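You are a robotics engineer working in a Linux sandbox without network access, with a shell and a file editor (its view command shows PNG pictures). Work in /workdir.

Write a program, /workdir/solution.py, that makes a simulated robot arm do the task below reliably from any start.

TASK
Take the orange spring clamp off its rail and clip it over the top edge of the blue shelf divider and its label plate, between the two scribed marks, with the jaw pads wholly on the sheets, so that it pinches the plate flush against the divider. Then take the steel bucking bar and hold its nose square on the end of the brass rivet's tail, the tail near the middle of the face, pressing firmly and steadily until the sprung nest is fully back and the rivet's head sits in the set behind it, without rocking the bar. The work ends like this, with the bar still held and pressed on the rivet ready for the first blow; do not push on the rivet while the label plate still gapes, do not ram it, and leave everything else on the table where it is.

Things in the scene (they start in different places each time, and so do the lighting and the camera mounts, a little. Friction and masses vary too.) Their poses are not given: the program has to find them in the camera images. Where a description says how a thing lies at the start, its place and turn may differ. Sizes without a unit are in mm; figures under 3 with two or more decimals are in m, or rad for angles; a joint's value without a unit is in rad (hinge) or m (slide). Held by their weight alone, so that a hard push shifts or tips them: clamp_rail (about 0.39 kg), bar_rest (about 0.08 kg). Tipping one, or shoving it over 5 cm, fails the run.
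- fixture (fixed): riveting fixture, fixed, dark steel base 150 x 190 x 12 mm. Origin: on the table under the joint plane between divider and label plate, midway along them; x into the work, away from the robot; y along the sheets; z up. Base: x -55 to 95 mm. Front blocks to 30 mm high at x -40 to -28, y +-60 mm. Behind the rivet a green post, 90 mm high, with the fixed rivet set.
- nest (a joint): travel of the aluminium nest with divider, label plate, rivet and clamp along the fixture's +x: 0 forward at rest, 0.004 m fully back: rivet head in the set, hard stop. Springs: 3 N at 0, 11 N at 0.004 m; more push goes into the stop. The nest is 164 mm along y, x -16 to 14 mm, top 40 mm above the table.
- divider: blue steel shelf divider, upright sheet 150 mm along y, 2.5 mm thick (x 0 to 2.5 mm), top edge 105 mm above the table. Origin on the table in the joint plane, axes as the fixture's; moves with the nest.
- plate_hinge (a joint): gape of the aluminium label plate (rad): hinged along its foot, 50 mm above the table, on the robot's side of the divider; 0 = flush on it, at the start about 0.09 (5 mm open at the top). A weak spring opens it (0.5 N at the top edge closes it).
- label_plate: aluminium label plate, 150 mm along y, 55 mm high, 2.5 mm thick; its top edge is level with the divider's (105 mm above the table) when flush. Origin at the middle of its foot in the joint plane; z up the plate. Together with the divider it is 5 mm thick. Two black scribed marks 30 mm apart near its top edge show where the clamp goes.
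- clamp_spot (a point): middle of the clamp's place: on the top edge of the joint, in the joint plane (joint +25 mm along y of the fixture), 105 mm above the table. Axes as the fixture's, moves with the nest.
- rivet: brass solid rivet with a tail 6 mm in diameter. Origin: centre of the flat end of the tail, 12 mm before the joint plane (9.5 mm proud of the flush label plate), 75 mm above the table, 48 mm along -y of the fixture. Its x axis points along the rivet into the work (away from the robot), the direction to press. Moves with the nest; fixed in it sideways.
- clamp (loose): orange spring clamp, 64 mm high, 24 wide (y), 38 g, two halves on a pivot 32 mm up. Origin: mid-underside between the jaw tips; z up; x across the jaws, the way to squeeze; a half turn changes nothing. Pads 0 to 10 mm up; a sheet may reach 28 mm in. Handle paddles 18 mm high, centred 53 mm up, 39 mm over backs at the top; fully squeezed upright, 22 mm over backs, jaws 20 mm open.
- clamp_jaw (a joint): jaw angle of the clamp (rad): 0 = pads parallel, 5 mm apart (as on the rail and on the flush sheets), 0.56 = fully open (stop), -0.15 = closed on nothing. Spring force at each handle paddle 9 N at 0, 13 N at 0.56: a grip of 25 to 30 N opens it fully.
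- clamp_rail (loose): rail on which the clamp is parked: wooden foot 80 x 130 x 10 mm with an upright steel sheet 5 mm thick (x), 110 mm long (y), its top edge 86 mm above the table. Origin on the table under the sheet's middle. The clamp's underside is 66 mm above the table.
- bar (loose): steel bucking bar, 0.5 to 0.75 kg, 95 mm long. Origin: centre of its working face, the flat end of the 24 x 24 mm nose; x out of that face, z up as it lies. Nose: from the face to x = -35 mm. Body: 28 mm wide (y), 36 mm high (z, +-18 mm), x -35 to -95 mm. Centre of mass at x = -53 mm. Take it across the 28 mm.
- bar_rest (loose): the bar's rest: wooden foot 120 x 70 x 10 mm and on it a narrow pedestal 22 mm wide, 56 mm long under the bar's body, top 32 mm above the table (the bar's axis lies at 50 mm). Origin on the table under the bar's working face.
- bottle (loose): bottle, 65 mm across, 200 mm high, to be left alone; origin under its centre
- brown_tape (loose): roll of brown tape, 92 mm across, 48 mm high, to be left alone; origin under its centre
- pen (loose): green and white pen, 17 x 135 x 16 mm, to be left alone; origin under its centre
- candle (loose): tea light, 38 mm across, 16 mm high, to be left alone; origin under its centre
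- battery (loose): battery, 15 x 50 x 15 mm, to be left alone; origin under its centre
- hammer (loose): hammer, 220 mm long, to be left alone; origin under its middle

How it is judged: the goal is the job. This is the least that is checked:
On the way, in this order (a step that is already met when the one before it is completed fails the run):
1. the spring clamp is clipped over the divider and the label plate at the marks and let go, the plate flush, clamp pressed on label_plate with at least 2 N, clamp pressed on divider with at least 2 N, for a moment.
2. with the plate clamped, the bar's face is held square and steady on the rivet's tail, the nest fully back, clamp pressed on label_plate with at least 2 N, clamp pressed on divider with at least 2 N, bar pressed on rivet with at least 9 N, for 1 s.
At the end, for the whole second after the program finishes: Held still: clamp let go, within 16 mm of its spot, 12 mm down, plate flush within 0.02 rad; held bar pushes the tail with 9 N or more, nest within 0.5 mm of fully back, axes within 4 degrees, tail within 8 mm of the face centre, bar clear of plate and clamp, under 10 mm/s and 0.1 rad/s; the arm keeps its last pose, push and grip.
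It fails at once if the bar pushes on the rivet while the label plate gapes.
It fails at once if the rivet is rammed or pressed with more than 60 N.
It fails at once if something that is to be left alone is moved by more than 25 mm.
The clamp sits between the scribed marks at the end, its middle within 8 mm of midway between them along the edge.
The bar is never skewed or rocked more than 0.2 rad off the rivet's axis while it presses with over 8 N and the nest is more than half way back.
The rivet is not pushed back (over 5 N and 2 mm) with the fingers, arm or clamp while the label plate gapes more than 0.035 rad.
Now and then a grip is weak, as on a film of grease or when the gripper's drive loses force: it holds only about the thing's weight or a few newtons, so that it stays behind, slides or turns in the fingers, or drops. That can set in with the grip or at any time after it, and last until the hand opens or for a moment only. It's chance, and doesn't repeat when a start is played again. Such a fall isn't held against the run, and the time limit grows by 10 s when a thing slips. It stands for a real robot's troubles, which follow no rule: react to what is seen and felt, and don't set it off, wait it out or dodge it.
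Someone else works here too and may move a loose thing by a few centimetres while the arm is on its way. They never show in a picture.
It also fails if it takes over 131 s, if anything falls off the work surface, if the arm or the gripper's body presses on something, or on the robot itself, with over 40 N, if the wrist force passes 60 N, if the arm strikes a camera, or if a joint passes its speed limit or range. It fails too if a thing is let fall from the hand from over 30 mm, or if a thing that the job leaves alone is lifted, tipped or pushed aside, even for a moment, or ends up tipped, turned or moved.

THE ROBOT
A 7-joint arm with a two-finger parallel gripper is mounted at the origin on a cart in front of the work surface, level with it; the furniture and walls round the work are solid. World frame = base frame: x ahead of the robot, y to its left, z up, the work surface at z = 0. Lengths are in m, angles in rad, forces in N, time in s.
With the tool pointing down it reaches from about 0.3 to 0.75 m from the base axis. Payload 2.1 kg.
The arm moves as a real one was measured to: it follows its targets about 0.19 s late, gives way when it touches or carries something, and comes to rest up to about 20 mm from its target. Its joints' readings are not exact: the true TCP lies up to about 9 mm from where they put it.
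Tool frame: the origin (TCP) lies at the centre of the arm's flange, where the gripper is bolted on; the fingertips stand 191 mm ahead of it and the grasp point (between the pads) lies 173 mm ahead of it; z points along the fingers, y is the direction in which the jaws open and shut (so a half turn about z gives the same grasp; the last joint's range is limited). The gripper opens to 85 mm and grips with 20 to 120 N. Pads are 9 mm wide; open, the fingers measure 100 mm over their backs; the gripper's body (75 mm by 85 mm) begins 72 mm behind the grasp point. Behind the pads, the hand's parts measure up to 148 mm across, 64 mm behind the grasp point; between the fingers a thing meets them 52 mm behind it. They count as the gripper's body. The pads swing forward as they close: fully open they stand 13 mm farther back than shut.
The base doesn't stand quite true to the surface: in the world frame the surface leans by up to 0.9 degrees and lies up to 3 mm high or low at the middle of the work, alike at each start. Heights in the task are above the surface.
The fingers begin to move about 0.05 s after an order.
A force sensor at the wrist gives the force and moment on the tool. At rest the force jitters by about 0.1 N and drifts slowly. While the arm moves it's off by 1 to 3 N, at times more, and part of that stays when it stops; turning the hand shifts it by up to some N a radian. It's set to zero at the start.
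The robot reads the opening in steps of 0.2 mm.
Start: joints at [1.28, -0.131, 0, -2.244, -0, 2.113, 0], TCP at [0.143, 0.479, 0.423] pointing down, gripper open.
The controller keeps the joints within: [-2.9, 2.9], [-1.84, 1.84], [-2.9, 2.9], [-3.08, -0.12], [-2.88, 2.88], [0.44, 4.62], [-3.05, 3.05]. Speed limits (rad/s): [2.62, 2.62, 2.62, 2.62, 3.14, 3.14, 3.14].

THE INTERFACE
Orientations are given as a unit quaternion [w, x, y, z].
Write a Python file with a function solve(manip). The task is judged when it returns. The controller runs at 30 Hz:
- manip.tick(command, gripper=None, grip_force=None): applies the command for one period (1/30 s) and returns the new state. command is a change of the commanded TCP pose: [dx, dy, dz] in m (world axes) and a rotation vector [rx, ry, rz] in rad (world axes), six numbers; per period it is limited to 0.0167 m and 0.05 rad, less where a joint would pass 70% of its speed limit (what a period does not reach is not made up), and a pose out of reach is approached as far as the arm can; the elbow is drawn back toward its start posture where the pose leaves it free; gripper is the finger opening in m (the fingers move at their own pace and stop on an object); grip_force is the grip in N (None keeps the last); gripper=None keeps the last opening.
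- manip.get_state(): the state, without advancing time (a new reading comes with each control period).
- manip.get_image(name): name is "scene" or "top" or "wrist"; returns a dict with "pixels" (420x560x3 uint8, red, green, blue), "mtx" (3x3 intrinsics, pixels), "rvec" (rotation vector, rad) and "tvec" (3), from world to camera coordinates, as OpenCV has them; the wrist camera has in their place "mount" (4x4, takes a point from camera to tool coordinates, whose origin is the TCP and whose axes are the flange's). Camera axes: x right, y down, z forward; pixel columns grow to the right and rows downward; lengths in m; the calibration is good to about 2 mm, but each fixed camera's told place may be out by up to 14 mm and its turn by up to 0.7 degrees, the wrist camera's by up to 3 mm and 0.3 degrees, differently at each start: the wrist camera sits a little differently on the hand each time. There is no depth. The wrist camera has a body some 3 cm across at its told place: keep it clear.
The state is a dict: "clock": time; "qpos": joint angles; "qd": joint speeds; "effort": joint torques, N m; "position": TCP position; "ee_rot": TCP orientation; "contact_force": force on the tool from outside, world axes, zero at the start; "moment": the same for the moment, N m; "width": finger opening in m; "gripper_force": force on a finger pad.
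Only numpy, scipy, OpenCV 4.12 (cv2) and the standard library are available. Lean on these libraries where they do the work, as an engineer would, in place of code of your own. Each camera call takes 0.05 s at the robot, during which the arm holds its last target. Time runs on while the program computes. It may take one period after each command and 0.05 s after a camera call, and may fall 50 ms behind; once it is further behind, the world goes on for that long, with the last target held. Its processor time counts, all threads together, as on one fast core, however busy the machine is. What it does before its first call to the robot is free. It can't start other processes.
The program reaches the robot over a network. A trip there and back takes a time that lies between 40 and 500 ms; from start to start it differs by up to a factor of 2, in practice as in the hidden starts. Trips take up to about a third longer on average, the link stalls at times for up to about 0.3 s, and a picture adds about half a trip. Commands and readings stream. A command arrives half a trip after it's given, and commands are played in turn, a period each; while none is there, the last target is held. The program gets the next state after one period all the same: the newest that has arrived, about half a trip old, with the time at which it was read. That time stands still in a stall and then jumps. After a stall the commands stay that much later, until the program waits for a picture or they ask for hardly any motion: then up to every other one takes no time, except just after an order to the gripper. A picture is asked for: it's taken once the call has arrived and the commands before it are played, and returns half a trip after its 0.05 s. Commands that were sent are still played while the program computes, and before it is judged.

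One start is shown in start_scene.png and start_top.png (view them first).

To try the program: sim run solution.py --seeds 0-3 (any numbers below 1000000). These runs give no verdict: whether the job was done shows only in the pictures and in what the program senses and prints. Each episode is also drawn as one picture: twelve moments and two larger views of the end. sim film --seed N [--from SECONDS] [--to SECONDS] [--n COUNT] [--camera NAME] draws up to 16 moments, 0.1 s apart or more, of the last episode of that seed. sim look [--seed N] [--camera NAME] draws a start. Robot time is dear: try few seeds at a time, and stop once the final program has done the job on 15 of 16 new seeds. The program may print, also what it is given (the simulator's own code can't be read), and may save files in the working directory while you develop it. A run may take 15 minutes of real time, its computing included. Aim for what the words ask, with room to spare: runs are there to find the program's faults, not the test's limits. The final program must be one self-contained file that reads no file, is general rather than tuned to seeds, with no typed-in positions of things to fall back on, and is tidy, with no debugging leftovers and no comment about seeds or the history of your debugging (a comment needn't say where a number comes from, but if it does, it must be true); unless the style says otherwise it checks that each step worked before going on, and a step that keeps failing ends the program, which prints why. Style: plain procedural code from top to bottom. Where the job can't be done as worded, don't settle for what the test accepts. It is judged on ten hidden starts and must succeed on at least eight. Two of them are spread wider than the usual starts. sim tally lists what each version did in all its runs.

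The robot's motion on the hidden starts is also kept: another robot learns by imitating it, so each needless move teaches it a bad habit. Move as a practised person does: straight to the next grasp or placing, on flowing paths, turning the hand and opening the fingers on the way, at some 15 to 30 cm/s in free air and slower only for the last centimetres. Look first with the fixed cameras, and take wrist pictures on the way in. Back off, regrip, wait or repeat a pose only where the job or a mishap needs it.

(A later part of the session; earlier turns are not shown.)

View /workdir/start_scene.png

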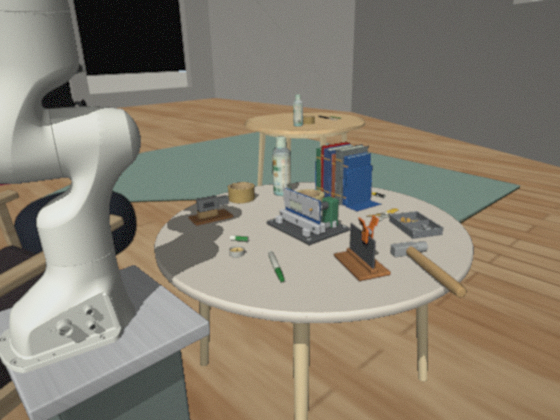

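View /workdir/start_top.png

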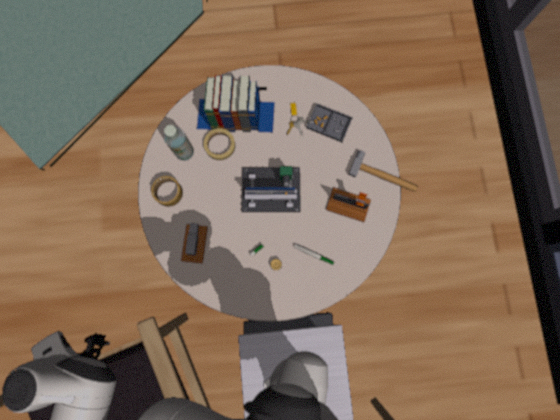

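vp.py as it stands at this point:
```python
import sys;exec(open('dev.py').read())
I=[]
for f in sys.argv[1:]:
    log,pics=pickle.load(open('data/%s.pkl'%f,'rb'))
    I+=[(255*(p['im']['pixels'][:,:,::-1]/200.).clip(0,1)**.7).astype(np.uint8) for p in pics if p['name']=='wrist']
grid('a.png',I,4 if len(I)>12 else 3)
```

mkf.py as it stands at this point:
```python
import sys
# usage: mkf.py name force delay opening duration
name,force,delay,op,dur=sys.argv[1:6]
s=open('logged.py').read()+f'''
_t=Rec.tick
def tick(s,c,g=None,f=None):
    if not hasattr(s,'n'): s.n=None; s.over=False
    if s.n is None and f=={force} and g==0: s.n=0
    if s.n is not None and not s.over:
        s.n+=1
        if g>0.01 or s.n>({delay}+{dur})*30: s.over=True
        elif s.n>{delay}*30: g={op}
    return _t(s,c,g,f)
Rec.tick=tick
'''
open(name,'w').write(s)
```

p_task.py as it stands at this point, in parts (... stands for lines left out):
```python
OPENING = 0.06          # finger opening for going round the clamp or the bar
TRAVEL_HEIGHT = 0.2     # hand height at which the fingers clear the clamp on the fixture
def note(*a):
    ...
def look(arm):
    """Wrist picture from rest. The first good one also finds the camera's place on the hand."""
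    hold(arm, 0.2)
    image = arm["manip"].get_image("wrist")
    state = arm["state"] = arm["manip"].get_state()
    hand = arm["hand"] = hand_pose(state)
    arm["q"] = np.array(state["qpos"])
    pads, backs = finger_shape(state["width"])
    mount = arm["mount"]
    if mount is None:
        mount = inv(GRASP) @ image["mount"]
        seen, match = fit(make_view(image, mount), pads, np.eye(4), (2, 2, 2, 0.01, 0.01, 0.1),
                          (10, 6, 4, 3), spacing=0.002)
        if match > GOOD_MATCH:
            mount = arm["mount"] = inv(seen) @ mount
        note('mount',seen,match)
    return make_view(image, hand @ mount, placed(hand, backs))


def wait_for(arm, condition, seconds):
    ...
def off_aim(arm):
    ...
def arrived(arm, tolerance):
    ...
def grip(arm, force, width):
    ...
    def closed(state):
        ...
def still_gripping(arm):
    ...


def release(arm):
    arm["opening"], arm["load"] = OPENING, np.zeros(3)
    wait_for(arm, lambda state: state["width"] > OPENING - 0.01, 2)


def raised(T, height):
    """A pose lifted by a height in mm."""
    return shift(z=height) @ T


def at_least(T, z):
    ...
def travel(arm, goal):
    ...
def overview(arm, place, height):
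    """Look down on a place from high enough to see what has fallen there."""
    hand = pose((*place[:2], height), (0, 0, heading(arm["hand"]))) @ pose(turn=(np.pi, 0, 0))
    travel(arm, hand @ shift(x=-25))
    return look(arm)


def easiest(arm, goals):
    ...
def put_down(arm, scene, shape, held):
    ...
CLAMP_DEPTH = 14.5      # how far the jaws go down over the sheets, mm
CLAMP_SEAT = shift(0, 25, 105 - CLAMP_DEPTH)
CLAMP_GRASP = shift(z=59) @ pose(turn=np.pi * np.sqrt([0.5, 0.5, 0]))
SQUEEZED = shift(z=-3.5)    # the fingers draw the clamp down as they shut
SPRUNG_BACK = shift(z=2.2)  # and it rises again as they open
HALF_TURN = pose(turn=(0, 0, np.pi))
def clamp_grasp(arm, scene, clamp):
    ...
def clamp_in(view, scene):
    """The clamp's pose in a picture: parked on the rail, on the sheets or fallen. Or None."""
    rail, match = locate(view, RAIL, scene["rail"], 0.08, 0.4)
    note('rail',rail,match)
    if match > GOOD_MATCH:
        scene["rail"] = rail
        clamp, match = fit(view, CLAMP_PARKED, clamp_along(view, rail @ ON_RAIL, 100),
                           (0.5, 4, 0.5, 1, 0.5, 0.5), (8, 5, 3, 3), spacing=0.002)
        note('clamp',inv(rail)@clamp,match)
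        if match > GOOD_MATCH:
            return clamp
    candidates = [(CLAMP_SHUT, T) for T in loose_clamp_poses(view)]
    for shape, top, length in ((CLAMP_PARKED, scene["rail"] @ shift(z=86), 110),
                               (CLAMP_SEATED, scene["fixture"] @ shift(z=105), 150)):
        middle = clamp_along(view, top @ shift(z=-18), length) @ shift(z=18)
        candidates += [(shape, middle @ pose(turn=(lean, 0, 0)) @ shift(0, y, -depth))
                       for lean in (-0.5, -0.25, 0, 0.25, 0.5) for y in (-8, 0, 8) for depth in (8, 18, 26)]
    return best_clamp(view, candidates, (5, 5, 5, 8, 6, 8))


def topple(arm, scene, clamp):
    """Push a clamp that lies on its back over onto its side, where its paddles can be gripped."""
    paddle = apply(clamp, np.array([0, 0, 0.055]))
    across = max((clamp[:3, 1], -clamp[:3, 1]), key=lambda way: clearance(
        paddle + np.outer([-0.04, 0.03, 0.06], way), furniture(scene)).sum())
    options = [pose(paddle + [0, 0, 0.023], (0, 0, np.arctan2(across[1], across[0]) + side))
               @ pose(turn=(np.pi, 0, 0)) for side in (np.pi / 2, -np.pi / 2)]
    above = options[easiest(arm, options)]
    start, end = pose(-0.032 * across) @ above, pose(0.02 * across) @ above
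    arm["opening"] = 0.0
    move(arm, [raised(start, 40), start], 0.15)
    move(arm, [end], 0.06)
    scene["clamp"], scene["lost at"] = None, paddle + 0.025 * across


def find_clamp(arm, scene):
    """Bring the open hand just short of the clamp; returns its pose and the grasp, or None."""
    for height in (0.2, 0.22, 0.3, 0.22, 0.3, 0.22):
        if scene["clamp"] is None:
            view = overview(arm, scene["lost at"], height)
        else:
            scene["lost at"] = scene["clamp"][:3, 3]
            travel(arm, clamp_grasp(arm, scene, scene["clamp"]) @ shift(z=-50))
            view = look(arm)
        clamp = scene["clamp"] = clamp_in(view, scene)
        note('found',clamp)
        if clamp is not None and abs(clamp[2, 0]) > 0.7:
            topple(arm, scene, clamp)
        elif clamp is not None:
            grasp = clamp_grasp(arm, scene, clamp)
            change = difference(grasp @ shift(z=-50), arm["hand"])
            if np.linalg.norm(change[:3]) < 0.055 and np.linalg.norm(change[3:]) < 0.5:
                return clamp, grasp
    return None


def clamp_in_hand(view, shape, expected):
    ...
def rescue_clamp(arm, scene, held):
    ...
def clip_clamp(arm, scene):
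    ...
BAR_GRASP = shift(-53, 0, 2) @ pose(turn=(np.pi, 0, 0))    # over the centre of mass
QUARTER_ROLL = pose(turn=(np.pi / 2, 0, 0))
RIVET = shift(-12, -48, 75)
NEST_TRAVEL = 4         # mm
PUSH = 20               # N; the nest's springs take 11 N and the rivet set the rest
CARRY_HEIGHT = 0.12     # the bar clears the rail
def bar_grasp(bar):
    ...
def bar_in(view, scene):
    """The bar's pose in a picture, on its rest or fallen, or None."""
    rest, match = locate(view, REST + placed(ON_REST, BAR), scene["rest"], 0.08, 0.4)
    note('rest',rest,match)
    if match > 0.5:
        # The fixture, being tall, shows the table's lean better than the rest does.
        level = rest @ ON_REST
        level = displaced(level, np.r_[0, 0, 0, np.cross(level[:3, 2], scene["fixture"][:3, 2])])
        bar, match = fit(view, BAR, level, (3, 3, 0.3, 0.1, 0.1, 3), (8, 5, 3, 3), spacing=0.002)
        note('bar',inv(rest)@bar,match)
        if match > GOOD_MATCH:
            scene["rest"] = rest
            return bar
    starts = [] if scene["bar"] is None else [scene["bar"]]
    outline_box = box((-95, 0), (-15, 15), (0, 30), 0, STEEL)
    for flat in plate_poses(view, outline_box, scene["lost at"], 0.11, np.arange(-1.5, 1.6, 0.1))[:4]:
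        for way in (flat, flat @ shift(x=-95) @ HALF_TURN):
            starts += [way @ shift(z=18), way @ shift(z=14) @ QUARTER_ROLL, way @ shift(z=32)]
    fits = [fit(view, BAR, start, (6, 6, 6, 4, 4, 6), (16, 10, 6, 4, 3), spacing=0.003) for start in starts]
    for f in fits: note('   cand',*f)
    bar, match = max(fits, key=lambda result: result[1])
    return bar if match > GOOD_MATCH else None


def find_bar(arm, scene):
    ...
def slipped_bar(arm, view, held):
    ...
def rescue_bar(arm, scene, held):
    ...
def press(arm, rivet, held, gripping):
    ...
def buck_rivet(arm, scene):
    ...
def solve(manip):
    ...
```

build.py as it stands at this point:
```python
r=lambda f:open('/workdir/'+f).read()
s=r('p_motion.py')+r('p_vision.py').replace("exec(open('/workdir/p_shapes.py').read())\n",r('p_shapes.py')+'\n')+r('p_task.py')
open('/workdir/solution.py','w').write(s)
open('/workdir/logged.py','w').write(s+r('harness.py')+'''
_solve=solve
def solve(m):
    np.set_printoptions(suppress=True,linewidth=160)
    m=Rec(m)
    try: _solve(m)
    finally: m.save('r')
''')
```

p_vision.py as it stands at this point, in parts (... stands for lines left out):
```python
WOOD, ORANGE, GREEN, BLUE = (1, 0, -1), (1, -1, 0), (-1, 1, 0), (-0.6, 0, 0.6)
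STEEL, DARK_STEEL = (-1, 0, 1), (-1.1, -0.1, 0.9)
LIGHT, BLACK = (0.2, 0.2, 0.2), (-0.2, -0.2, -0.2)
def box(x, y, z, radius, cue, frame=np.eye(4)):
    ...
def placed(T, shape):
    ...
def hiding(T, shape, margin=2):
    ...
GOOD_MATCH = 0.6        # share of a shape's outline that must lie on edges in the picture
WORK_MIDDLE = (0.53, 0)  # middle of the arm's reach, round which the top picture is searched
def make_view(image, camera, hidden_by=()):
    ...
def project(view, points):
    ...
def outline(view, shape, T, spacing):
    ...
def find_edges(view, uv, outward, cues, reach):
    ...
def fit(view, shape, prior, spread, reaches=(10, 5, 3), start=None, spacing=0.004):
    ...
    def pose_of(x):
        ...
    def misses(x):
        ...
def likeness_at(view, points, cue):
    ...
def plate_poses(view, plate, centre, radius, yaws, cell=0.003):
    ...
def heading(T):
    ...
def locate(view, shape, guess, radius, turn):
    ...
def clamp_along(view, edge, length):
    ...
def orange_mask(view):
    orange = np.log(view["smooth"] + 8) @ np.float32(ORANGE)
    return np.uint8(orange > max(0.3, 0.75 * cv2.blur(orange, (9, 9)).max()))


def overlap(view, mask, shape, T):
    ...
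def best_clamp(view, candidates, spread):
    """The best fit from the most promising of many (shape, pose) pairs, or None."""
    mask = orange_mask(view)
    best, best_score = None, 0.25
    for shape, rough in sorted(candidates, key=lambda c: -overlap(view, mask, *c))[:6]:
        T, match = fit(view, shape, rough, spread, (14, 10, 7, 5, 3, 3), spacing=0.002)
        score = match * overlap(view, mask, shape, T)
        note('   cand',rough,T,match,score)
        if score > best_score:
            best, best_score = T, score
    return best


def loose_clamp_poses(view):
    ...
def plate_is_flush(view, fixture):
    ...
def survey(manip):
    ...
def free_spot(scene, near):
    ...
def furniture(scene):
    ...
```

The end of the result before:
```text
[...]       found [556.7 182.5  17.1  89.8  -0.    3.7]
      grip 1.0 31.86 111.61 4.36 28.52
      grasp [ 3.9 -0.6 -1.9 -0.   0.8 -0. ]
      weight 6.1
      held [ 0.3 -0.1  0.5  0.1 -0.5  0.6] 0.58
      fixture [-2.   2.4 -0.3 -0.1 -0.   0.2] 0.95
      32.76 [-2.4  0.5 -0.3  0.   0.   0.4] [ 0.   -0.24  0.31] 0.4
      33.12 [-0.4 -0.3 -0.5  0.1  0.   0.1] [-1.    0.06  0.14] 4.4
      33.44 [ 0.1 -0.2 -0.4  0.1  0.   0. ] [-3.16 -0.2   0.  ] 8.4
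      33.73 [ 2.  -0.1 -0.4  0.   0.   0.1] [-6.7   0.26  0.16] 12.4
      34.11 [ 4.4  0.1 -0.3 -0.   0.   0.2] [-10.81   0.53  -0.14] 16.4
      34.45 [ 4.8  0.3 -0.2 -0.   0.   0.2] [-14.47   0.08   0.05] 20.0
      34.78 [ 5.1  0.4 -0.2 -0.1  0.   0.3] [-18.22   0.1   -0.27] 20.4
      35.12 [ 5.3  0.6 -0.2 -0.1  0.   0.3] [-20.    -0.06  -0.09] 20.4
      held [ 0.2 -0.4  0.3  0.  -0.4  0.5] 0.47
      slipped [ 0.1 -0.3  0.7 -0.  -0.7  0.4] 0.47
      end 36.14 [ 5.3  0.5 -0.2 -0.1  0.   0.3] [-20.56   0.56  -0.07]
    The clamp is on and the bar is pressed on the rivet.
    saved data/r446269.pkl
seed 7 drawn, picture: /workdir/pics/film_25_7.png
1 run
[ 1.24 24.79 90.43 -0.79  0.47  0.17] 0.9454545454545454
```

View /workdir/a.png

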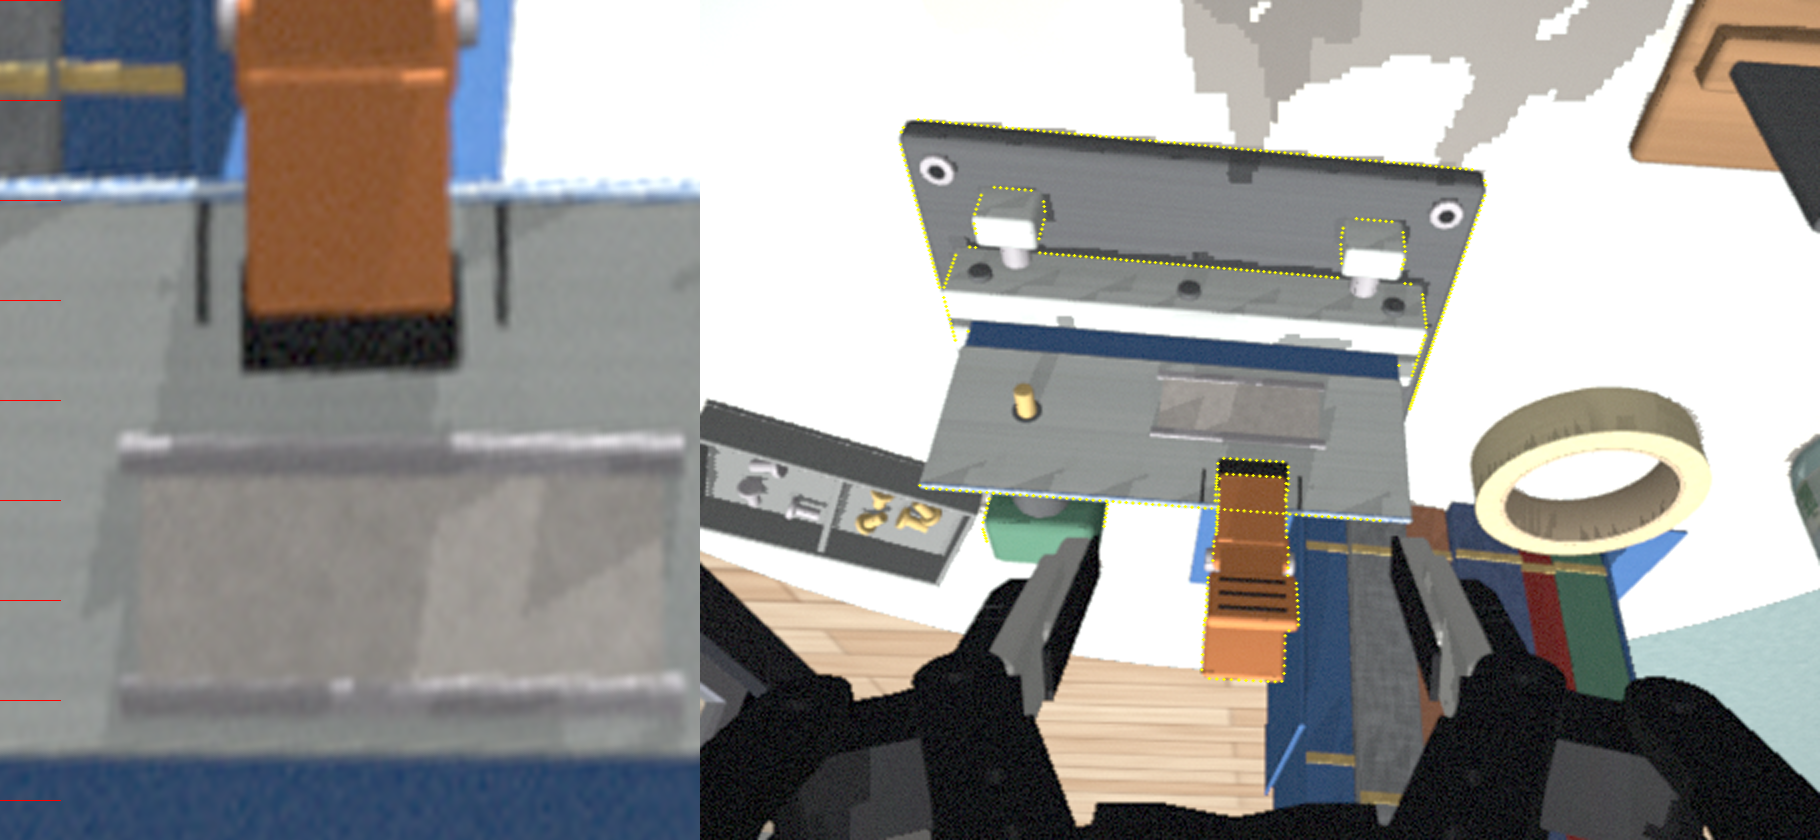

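```bash
cd /workdir; python3 vp.py r399209 r446269
```

View /workdir/a.png

View /workdir/pics/film_24_6.png

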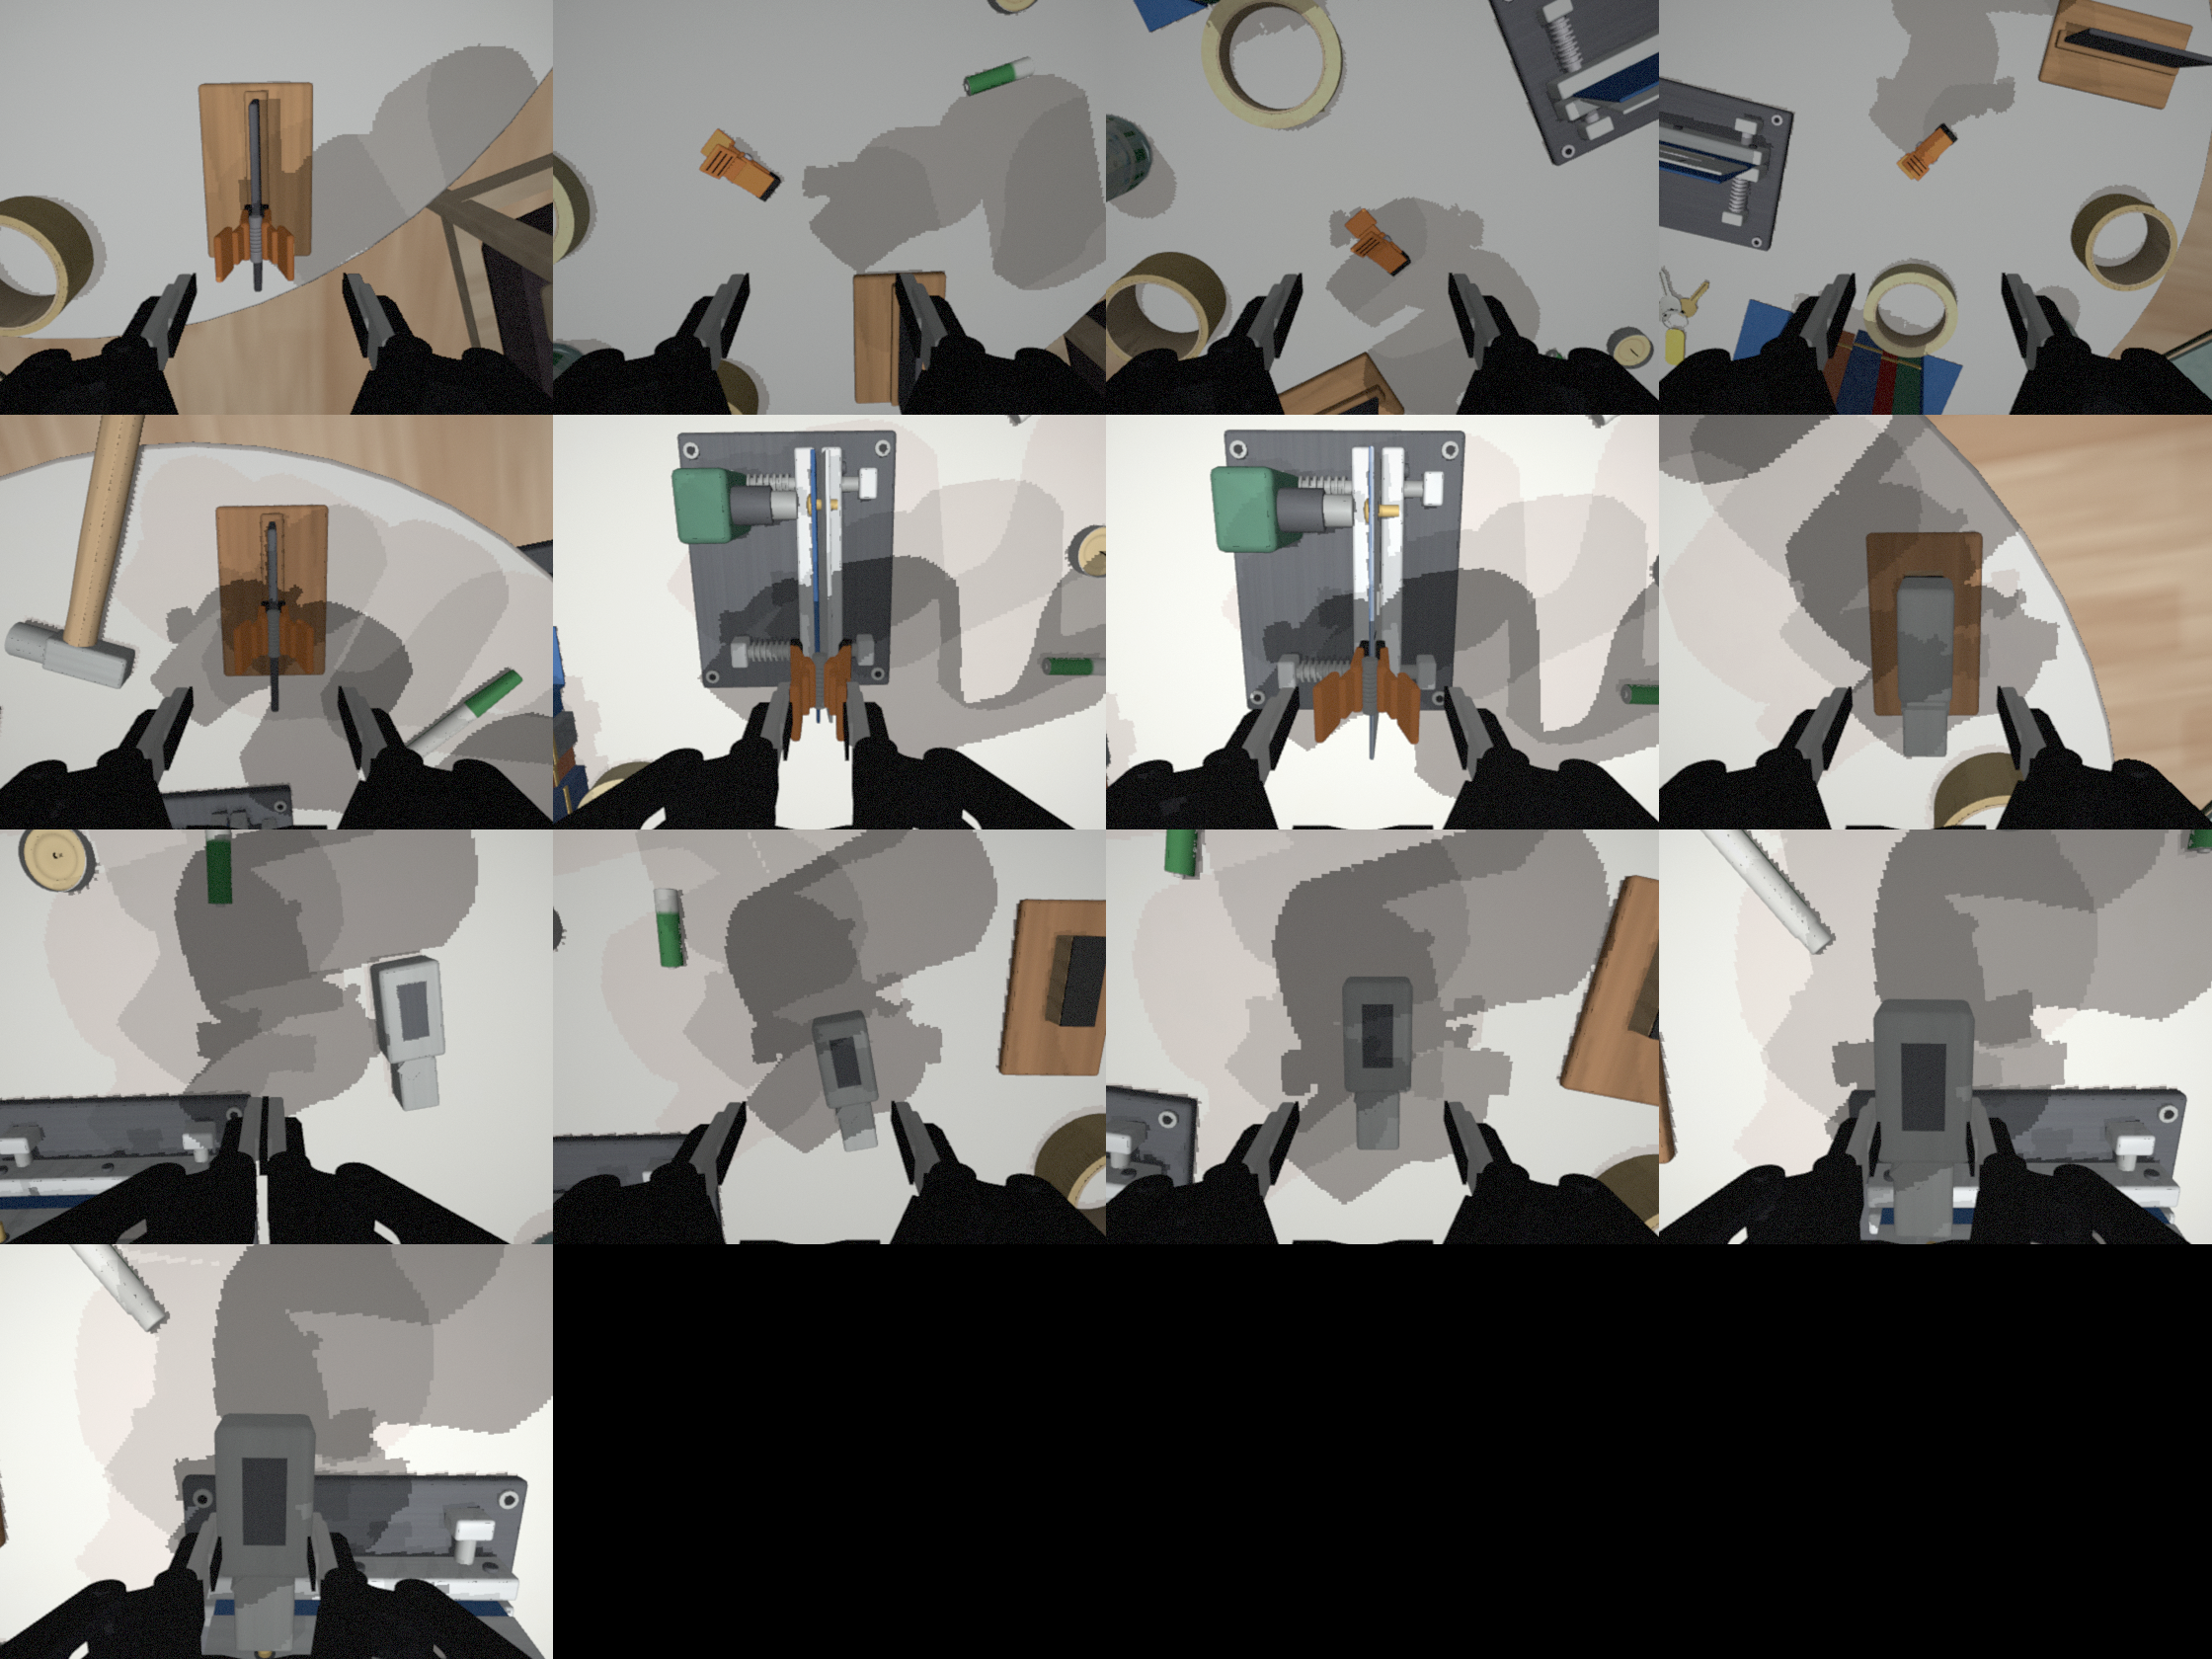

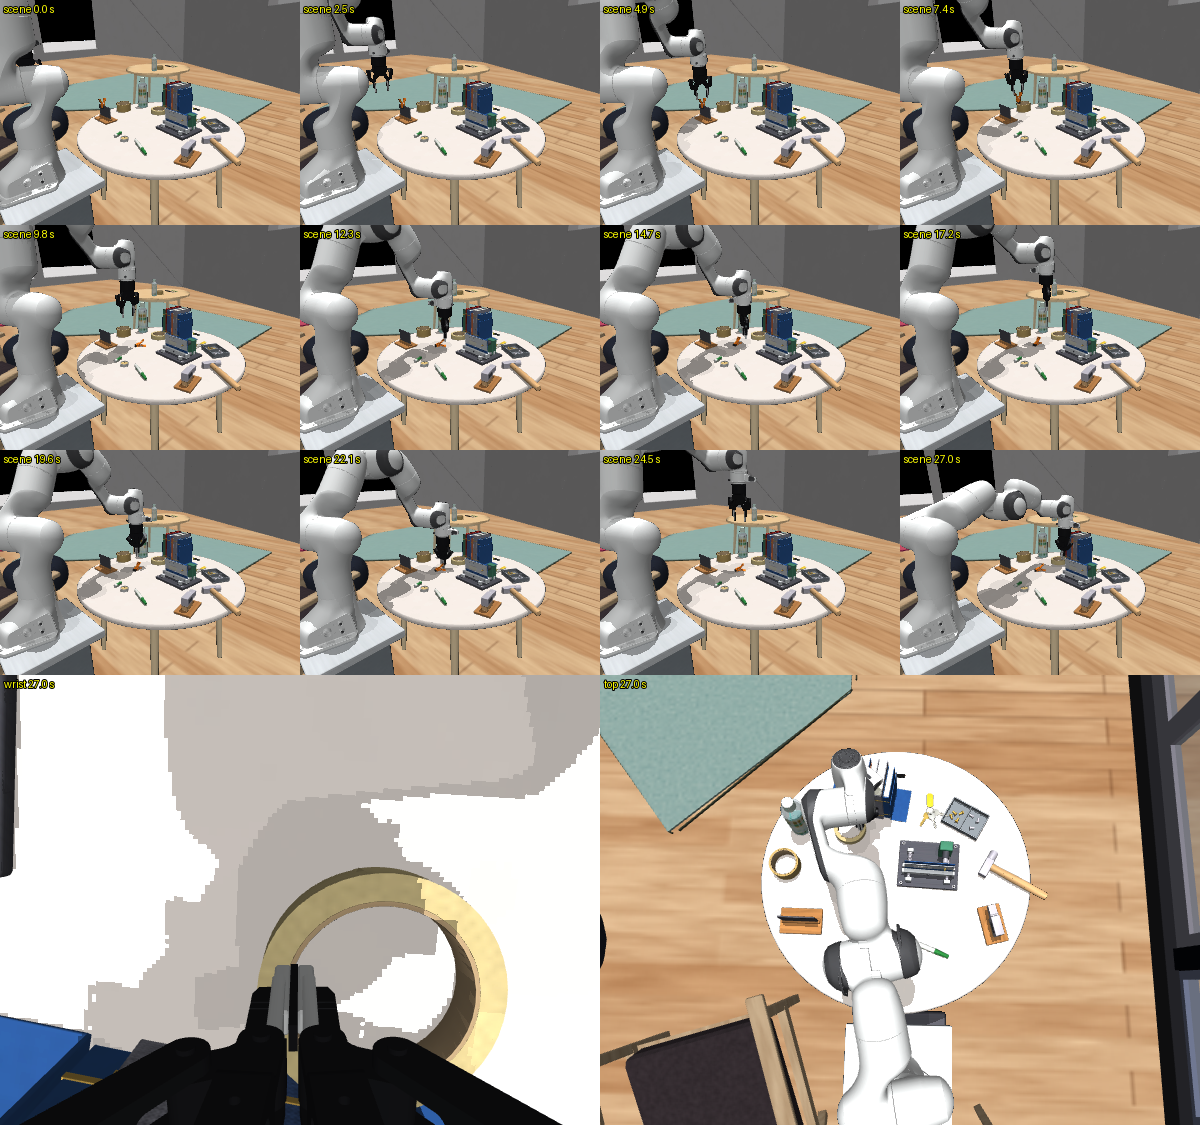

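```bash
cd /workdir; python3 - <<'E'
s=open('p_task.py').read()
a=s.index('def topple');b=s.index('def find_clamp')
s=s[:a]+'''def roll_over(arm, scene, clamp):
    """Turn a clamp that lies on its back onto its side, where its paddles can be squeezed."""
    hub = apply(clamp, np.array([0, 0, 0.036]))
    along = np.arctan2(clamp[1, 2], clamp[0, 2])
    options = [upright((*hub[:2], max(hub[2] + 0.007, 0.024)), along + turn) for turn in (0, np.pi)]
    grasp = options[easiest(arm, options)]
    scene["clamp"], scene["lost at"] = None, hub
    move(arm, [raised(grasp, 50), grasp], 0.15)
    if grip(arm, 30, 24):
        spot = scene["lost at"] = free_spot(scene, hub * [1, 1, 0])
        # Lean the hand back towards the robot, where nothing tall stands.
        bearing = np.arctan2(spot[1], spot[0])
        options = [upright(spot + [0, 0, 0.037], bearing + side * np.pi / 2) @ pose(turn=(side * 0.95, 0, 0))
                   for side in (1, -1)]
        rolled = options[easiest(arm, options)]
        over = 0.13 if np.linalg.norm((spot - hub)[:2]) > 0.05 else 0.07
        move(arm, [at_least(grasp, over), at_least(rolled, over), rolled], 0.15)
        arrived(arm, 5)
        arm["opening"] = 0.038
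        hold(arm, 0.4)
        move(arm, [rolled @ shift(z=-40)], 0.1)
    else:
        release(arm)


'''+s[b:]
s=s.replace("topple(arm","roll_over(arm")
s=s.replace('''    hand = pose((*place[:2], height), (0, 0, heading(arm["hand"]))) @ pose(turn=(np.pi, 0, 0))
    travel(arm, hand @ shift(x=-25))''','''    travel(arm, upright((*place[:2], height), heading(arm["hand"])) @ shift(x=-25))''')
s=s.replace('''def raised(T''','''def upright(position, yaw):
    """Pose of the hand pointing straight down."""
    return pose(position, (0, 0, yaw)) @ pose(turn=(np.pi, 0, 0))


def raised(T''')
s=s.replace("for T in loose_clamp_poses(view)]","for T in loose_clamp_poses(view)\n                  if np.linalg.norm((T[:3, 3] - scene[\"lost at\"])[:2]) < 0.25]")
s=s.replace('''        if match > GOOD_MATCH:
            scene["rest"] = rest
            return bar
    starts = [] if scene["bar"] is None else [scene["bar"]]
''','''        if match > 0.8:
            scene["rest"] = rest
            return bar
        fits.append((bar, match))
    starts = [] if scene["bar"] is None else [scene["bar"]]
''').replace("    fits = [fit(view, BAR, start, (6","    fits += [fit(view, BAR, start, (6").replace("    note('rest',rest,match)\n","    note('rest',rest,match)\n    fits = []\n").replace("for f in fits: note('   cand',*f)","for f in sorted(fits,key=lambda f:-f[1])[:3]: note('   cand',*f)")
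s=s.replace('''    bar, match = max(fits, key=lambda result: result[1])
''','''    # The fit on the rest is held level by the table, so it is worth more than a free one.
    bar, match = max(fits, key=lambda result: result[1])
''') if False else s
s=s.replace("fits.append((bar, match))","fits.append((bar, match + 0.05))")
open('p_task.py','w').write(s)
s=open('p_vision.py').read()
s=s.replace('''    orange = np.log(view["smooth"] + 8) @ np.float32(ORANGE)
''','''    """The most orange pixels: red above green, and green above blue."""
    red, green, blue = cv2.split(np.log(view["smooth"] + 8))
    orange = np.minimum(red - green, 1.5 * (green - blue))
''').replace("        note('   cand',rough,T,match,score)\n","        note('   cand',T,match,score)\n")
open('p_vision.py','w').write(s)
E
python3 build.py; cat > t16.py <<'E'
exec(open('dev.py').read());I=[]
for f in('r399209','r84201','r446269','r308818'):
    log,pics,V,H,sc=load(f)
    for v in V[:4]:
        m=orange_mask(v); a=np.uint8(v['pixels'][:,:,::-1]).copy(); a[m>0]=(255,0,255); I.append(a[::2,::2])
grid('a.png',I,4)
E
python3 t16.py; python3 mkf.py f1.py 50 1.9 0.05 0.4; sim run f1.py --seeds 6
```

View /workdir/a.png

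```text
seed 6: stopped at 131.01 s: out of time (131.01 s, 5.08 s of it while the program computed)
  peaks (forces smoothed over 0.04 s; joint_speed as a share of its limit): {'wrist_N': 41.2, 'joint_speed': 0.52}
  printed:
      mount [-1.3 -0.4 -1.9 -0.   0.  -0. ] 1.0
      rail [ 465.2  309.3    4.1   -0.1    1.2 -179.6] 0.87
      clamp [  0.  -16.3  65.7  -0.3   0.    0. ] 1.0
      found [ 463.7  325.5   69.8   -0.4    1.3 -179.6]
      grip 1.0 19.18 52.61 1.02 5.78
      grasp [ 0.6  0.7  0.4 -0.2  0.2  0.1]
    Trouble clipping the clamp: the clamp slipped.
      rail [ 462.1  305.2    2.5    0.1    0.9 -179.6] 0.99
      clamp [ 0.  29.7 66.   0.1  0.2 -0. ] 0.09
         cand [558.1 168.7  19.3 161.7  69.6 134.2] 0.66 0.48
         cand [ 605.1  128.9   21.1 -119.7   72.9   16. ] 0.31 0.19
         cand [584.4 151.8   5.4  -9.2   2.7 146.2] 0.5 0.35
         cand [584.4 151.8   5.4   9.2  -2.7 -33.8] 0.5 0.35
         cand [558.  168.2  20.2 162.5  69.2 135.5] 0.65 0.47
         cand [558.5 169.1  17.6 162.3  69.8 134.7] 0.66 0.48
      found [558.1 168.7  19.3 161.7  69.6 134.2]
      grip 1.0 23.1 29.28 2.15 13.1
      rail [ 462.1  305.2    2.5    0.1    0.9 -179.6] 0.0
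         cand [ 668.1  130.    27.1 -177.4   63.7  -19.3] 0.49 0.35
         cand [ 607.6  152.7   18.6 -168.2   67.7  170.2] 0.69 0.48
         cand [604.4 154.4  16.8 147.6  78.9 124. ] 0.61 0.43
         cand [669.1 142.5  20.2 168.4  66.9 -18.9] 0.33 0.21
         cand [648.  136.   12.    5.2 -18.2 158.4] 0.43 0.25
         cand [648.  136.   12.   -5.2  18.2 -21.6] 0.43 0.25
      found [ 607.6  152.7   18.6 -168.2   67.7  170.2]
      grip 0.0 0.0 0.0 121.25 25.99
      rail [460.6 299.9  -0.5   0.1   0.7 179.6] 1.0
      clamp [  0.1 -32.5  66.   -0.1   0.   -0. ] 0.1
         cand [642.8 135.   -4.    2.8   2.2 156.5] 0.57 0.41
         cand [642.8 135.   -4.1  -2.8  -2.2 -23.5] 0.57 0.41
         cand [643.3 141.1  -3.9  -5.7   0.4 160.4] 0.57 0.41
         cand [643.2 141.1  -4.    5.7  -0.3 -19.4] 0.57 0.41
         cand [610.1 150.3  25.6 176.1  71.  154.5] 0.82 0.46
         cand [610.1 150.3  25.5 172.8  70.9 151.3] 0.86 0.48
      found [610.1 150.3  25.5 172.8  70.9 151.3]
      grip 0.0 0.0 0.0 101.63 35.02
      rail [460.2 300.6  -1.9  -0.5   0.5 179.6] 0.98
      clamp [ -0. -24.  66.   0.  -0.  -0.] 0.07
         cand [645.2 137.6  -4.2   1.4   4.1 160.9] 0.61 0.44
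         cand [645.2 137.6  -4.2  -1.4  -4.1 -19.1] 0.61 0.44
         cand [644.2 138.4  -3.3   0.4   2.9 160.1] 0.57 0.41
         cand [644.2 138.4  -3.3  -0.4  -2.9 -19.9] 0.57 0.41
         cand [610.7 150.9  24.  172.3  71.4 151.3] 0.84 0.46
         cand [610.7 151.   23.9 172.3  71.3 151.2] 0.83 0.46
      found [610.7 150.9  24.  172.3  71.4 151.3]
      grip 0.0 0.0 0.0 100.91 43.18
      rail [462.7 299.2   0.2   0.2   0.9 179.9] 1.0
      clamp [  0.1 -39.6  66.    0.    0.   -0. ] 0.09
         cand [639.2 138.4  -0.3   1.3  -2.4 158.2] 0.6 0.42
         cand [639.2 138.4  -0.3  -1.3   2.5 -21.8] 0.6 0.42
         cand [644.8 135.8  -3.7   2.6   3.8 159.6] 0.66 0.49
         cand [644.8 135.8  -3.7  -2.6  -3.8 -20.4] 0.66 0.49
         cand [611.8 150.1  26.3 168.9  72.4 147.9] 0.89 0.51
         cand [611.8 150.2  26.  168.6  72.3 147.4] 0.9 0.51
      found [611.8 150.2  26.  168.6  72.3 147.4]
      grip 0.0 0.0 0.0 68.72 52.08
      rail [ 461.7  299.6    0.7    0.2    0.5 -179.9] 1.0
      clamp [  0. -35.  66.  -0.   0.  -0.] 0.0
         cand [611.5 151.6  21.5 173.3  84.4 152.1] 0.78 0.44
         cand [642.9 137.9  -0.4   2.1  -3.1 156.1] 0.56 0.38
         cand [642.9 137.9  -0.4  -2.1   3.1 -23.9] 0.56 0.39
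         cand [643.4 137.6  -1.6   2.5  -1.9 154.9] 0.56 0.39
         cand [643.4 137.6  -1.6  -2.5   1.9 -25.2] 0.55 0.38
         cand [598.3 155.9  28.4 179.4  74.7 159.7] 0.48 0.31
      found [611.5 151.6  21.5 173.3  84.4 152.1]
      grip 0.0 0.0 0.0 69.12 59.95
    Trouble clipping the clamp: the clamp can't be found.
      rail [463.3 299.1   2.6   0.1   0.6 179.9] 1.0
      clamp [ 0. 11. 66. -0.  0. -0.] 0.0
         cand [642.9 137.9  -0.5   2.4  -3.8 156.8] 0.53 0.36
         cand [642.9 137.9  -0.5  -2.4   3.8 -23.2] 0.53 0.36
         cand [610.8 152.4  21.7 177.6  69.1 156.3] 0.81 0.45
         cand [642.4 138.5  -0.3   2.2  -4.7 156.4] 0.57 0.38
         cand [642.5 138.4  -0.3  -2.2   4.6 -23.6] 0.57 0.38
         cand [611.1 152.4  22.3 173.8  69.5 152.6] 0.79 0.44
      found [610.8 152.4  21.7 177.6  69.1 156.3]
      grip 0.0 0.0 0.0 69.72 67.64
      rail [ 461.5  299.8    0.5    0.2    0.5 -179.9] 1.0
      clamp [  0. -31.  66.   0.   0.   0.] 0.0
         cand [643.6 137.1  -4.5   5.3   1.8 162.3] 0.54 0.38
         cand [643.6 137.1  -4.5  -5.3  -1.9 -17.8] 0.54 0.38
         cand [611.6 151.6  22.1 174.1  84.5 153.1] 0.77 0.44
         cand [645.6 138.4  -1.4   0.5   0.1 156.1] 0.57 0.4
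         cand [645.  139.2  -1.4   0.9   0.8 -27.1] 0.5 0.35
         cand [611.5 151.8  21.7 172.8  84.7 151.7] 0.75 0.43
      found [611.6 151.6  22.1 174.1  84.5 153.1]
      grip 0.0 0.0 0.0 69.74 75.49
      rail [462.6 299.2   0.6   0.2   0.4 180. ] 1.0
      clamp [ -0. -29.  66.  -0.   0.   0.] 0.0
         cand [642.  137.   -2.8   2.8   0.3 157.5] 0.65 0.48
         cand [642.  137.   -2.8  -2.8  -0.3 -22.5] 0.65 0.48
         cand [646.1 141.6  -3.8  -5.6   2.3 160.7] 0.67 0.51
         cand [646.1 141.6  -3.8   5.6  -2.3 -19.3] 0.67 0.51
         cand [612.3 150.6  25.6 178.8  71.8 157.5] 0.89 0.5
         cand [612.3 150.8  25.4 171.6  71.6 150.5] 0.88 0.5
      found [646.1 141.6  -3.8  -5.6   2.3 160.7]
      rail [ 460.8  301.     1.5    0.1    0.2 -179.3] 1.0
      clamp [ -0. -50.  66.  -0.   0.   0.] 0.0
         cand [607.  151.1  17.9 159.   67.4 160.1] 0.57 0.41
         cand [607.3 152.6  15.1 159.1  69.  159. ] 0.56 0.4
         cand [ 676.   149.9   22.6 -132.7   66.2   47. ] 0.29 0.19
         cand [631.8 143.4   0.    6.7   2.6  -5.5] 0.26 0.17
         cand [631.8 143.4   0.   -6.7  -2.6 174.5] 0.26 0.18
         cand [673.4 151.2  21.5 169.8  69.7  -7.8] 0.27 0.17
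      found [607.  151.1  17.9 159.   67.4 160.1]
      grip 0.0 0.0 0.0 64.38 87.74
      rail [464.2 297.6  -0.1  -0.    0.  179.9] 1.0
      clamp [  0. -50.  66.   0.   0.  -0.] 0.0
         cand [ 609.4  150.    21.8 -169.8   81.4  172.6] 0.72 0.53
         cand [ 672.9  126.7   21.7 -161.2   74.7   -3.1] 0.4 0.32
         cand [635.3 144.    0.3  -5.6   4.5 161.7] 0.56 0.39
         cand [636.  143.3   1.    5.   -5.4 -19. ] 0.53 0.37
         cand [609.3 150.9  15.5  60.3  74.6  42.1] 0.97 0.74
         cand [634.9 143.4   1.7  -4.6   4.4 160.1] 0.6 0.42
      found [609.3 150.9  15.5  60.3  74.6  42.1]
      grip 0.0 0.0 0.0 68.45 96.49
      rail [464.2 297.6  -0.1  -0.    0.  179.9] 0.0
         cand [609.5 151.9  24.8 168.7  59.2 150. ] 0.82 0.67
         cand [ 669.6  129.    23.1 -159.8   80.6   -2.4] 0.47 0.38
         cand [633.8 145.6   0.6  -4.6   5.4 161.4] 0.62 0.44
         cand [633.8 145.6   0.6   4.6  -5.4 -18.6] 0.62 0.44
         cand [609.9 152.   22.4 165.8  59.8 146.4] 0.86 0.68
         cand [ 670.4  127.1   20.3 -149.7   75.5    7.6] 0.53 0.4
      found [609.9 152.   22.4 165.8  59.8 146.4]
      grip 0.0 0.0 0.0 69.24 104.4
    Trouble clipping the clamp: the clamp can't be found.
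      rail [464.2 297.6  -0.1  -0.    0.  179.9] 0.0
         cand [609.2 152.5  25.1 167.6  60.1 149.3] 0.82 0.67
         cand [ 669.7  130.    23.5 -162.6   79.8   -4.7] 0.48 0.38
         cand [609.6 152.6  22.7 164.6  60.6 145.7] 0.85 0.68
         cand [633.8 144.9   1.8  -2.8   6.5 158.1] 0.61 0.44
         cand [634.4 145.1   1.9   3.3  -7.  -21.9] 0.61 0.43
         cand [ 670.   127.7   21.7 -163.3   76.8   -8.1] 0.48 0.37
      found [609.6 152.6  22.7 164.6  60.6 145.7]
      grip 0.0 0.0 0.0 68.61 111.97
      rail [464.2 297.6  -0.1  -0.    0.  179.9] 0.0
         cand [609.8 152.   24.2 166.2  59.1 147.3] 0.86 0.68
         cand [ 670.9  129.5   20.9 -161.7   78.7   -3.8] 0.41 0.33
         cand [610.1 152.2  22.2 164.4  59.7 144.9] 0.85 0.67
         cand [634.5 145.6   1.4  -5.3   6.5 163.4] 0.66 0.48
         cand [633.3 146.    1.2   5.2  -5.3 -16.5] 0.65 0.47
         cand [ 670.1  127.3   21.3 -160.6   77.6   -5.2] 0.48 0.37
      found [609.8 152.   24.2 166.2  59.1 147.3]
      grip 0.0 0.0 0.0 69.04 119.75
      rail [464.2 297.6  -0.1  -0.    0.  179.9] 0.0
         cand [607.9 150.9  24.4  31.8  82.1  12.3] 0.91 0.7
         cand [ 671.4  125.5   22.7 -165.4   77.    -9.4] 0.52 0.39
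         cand [635.  143.3  -0.1  -3.5   5.1 159.1] 0.7 0.46
         cand [635.  143.3  -0.1   3.6  -5.1 -20.8] 0.7 0.46
         cand [608.  151.   23.5  30.7  81.3  11.1] 0.92 0.7
         cand [635.  142.5  -0.2  -2.5   5.2 157.9] 0.67 0.44
      found [608.  151.   23.5  30.7  81.3  11.1]
      grip 0.0 0.0 0.0 66.85 128.44
    saved data/r399699.pkl
seed 6 drawn, picture: /workdir/pics/film_26_6.png
1 run
```

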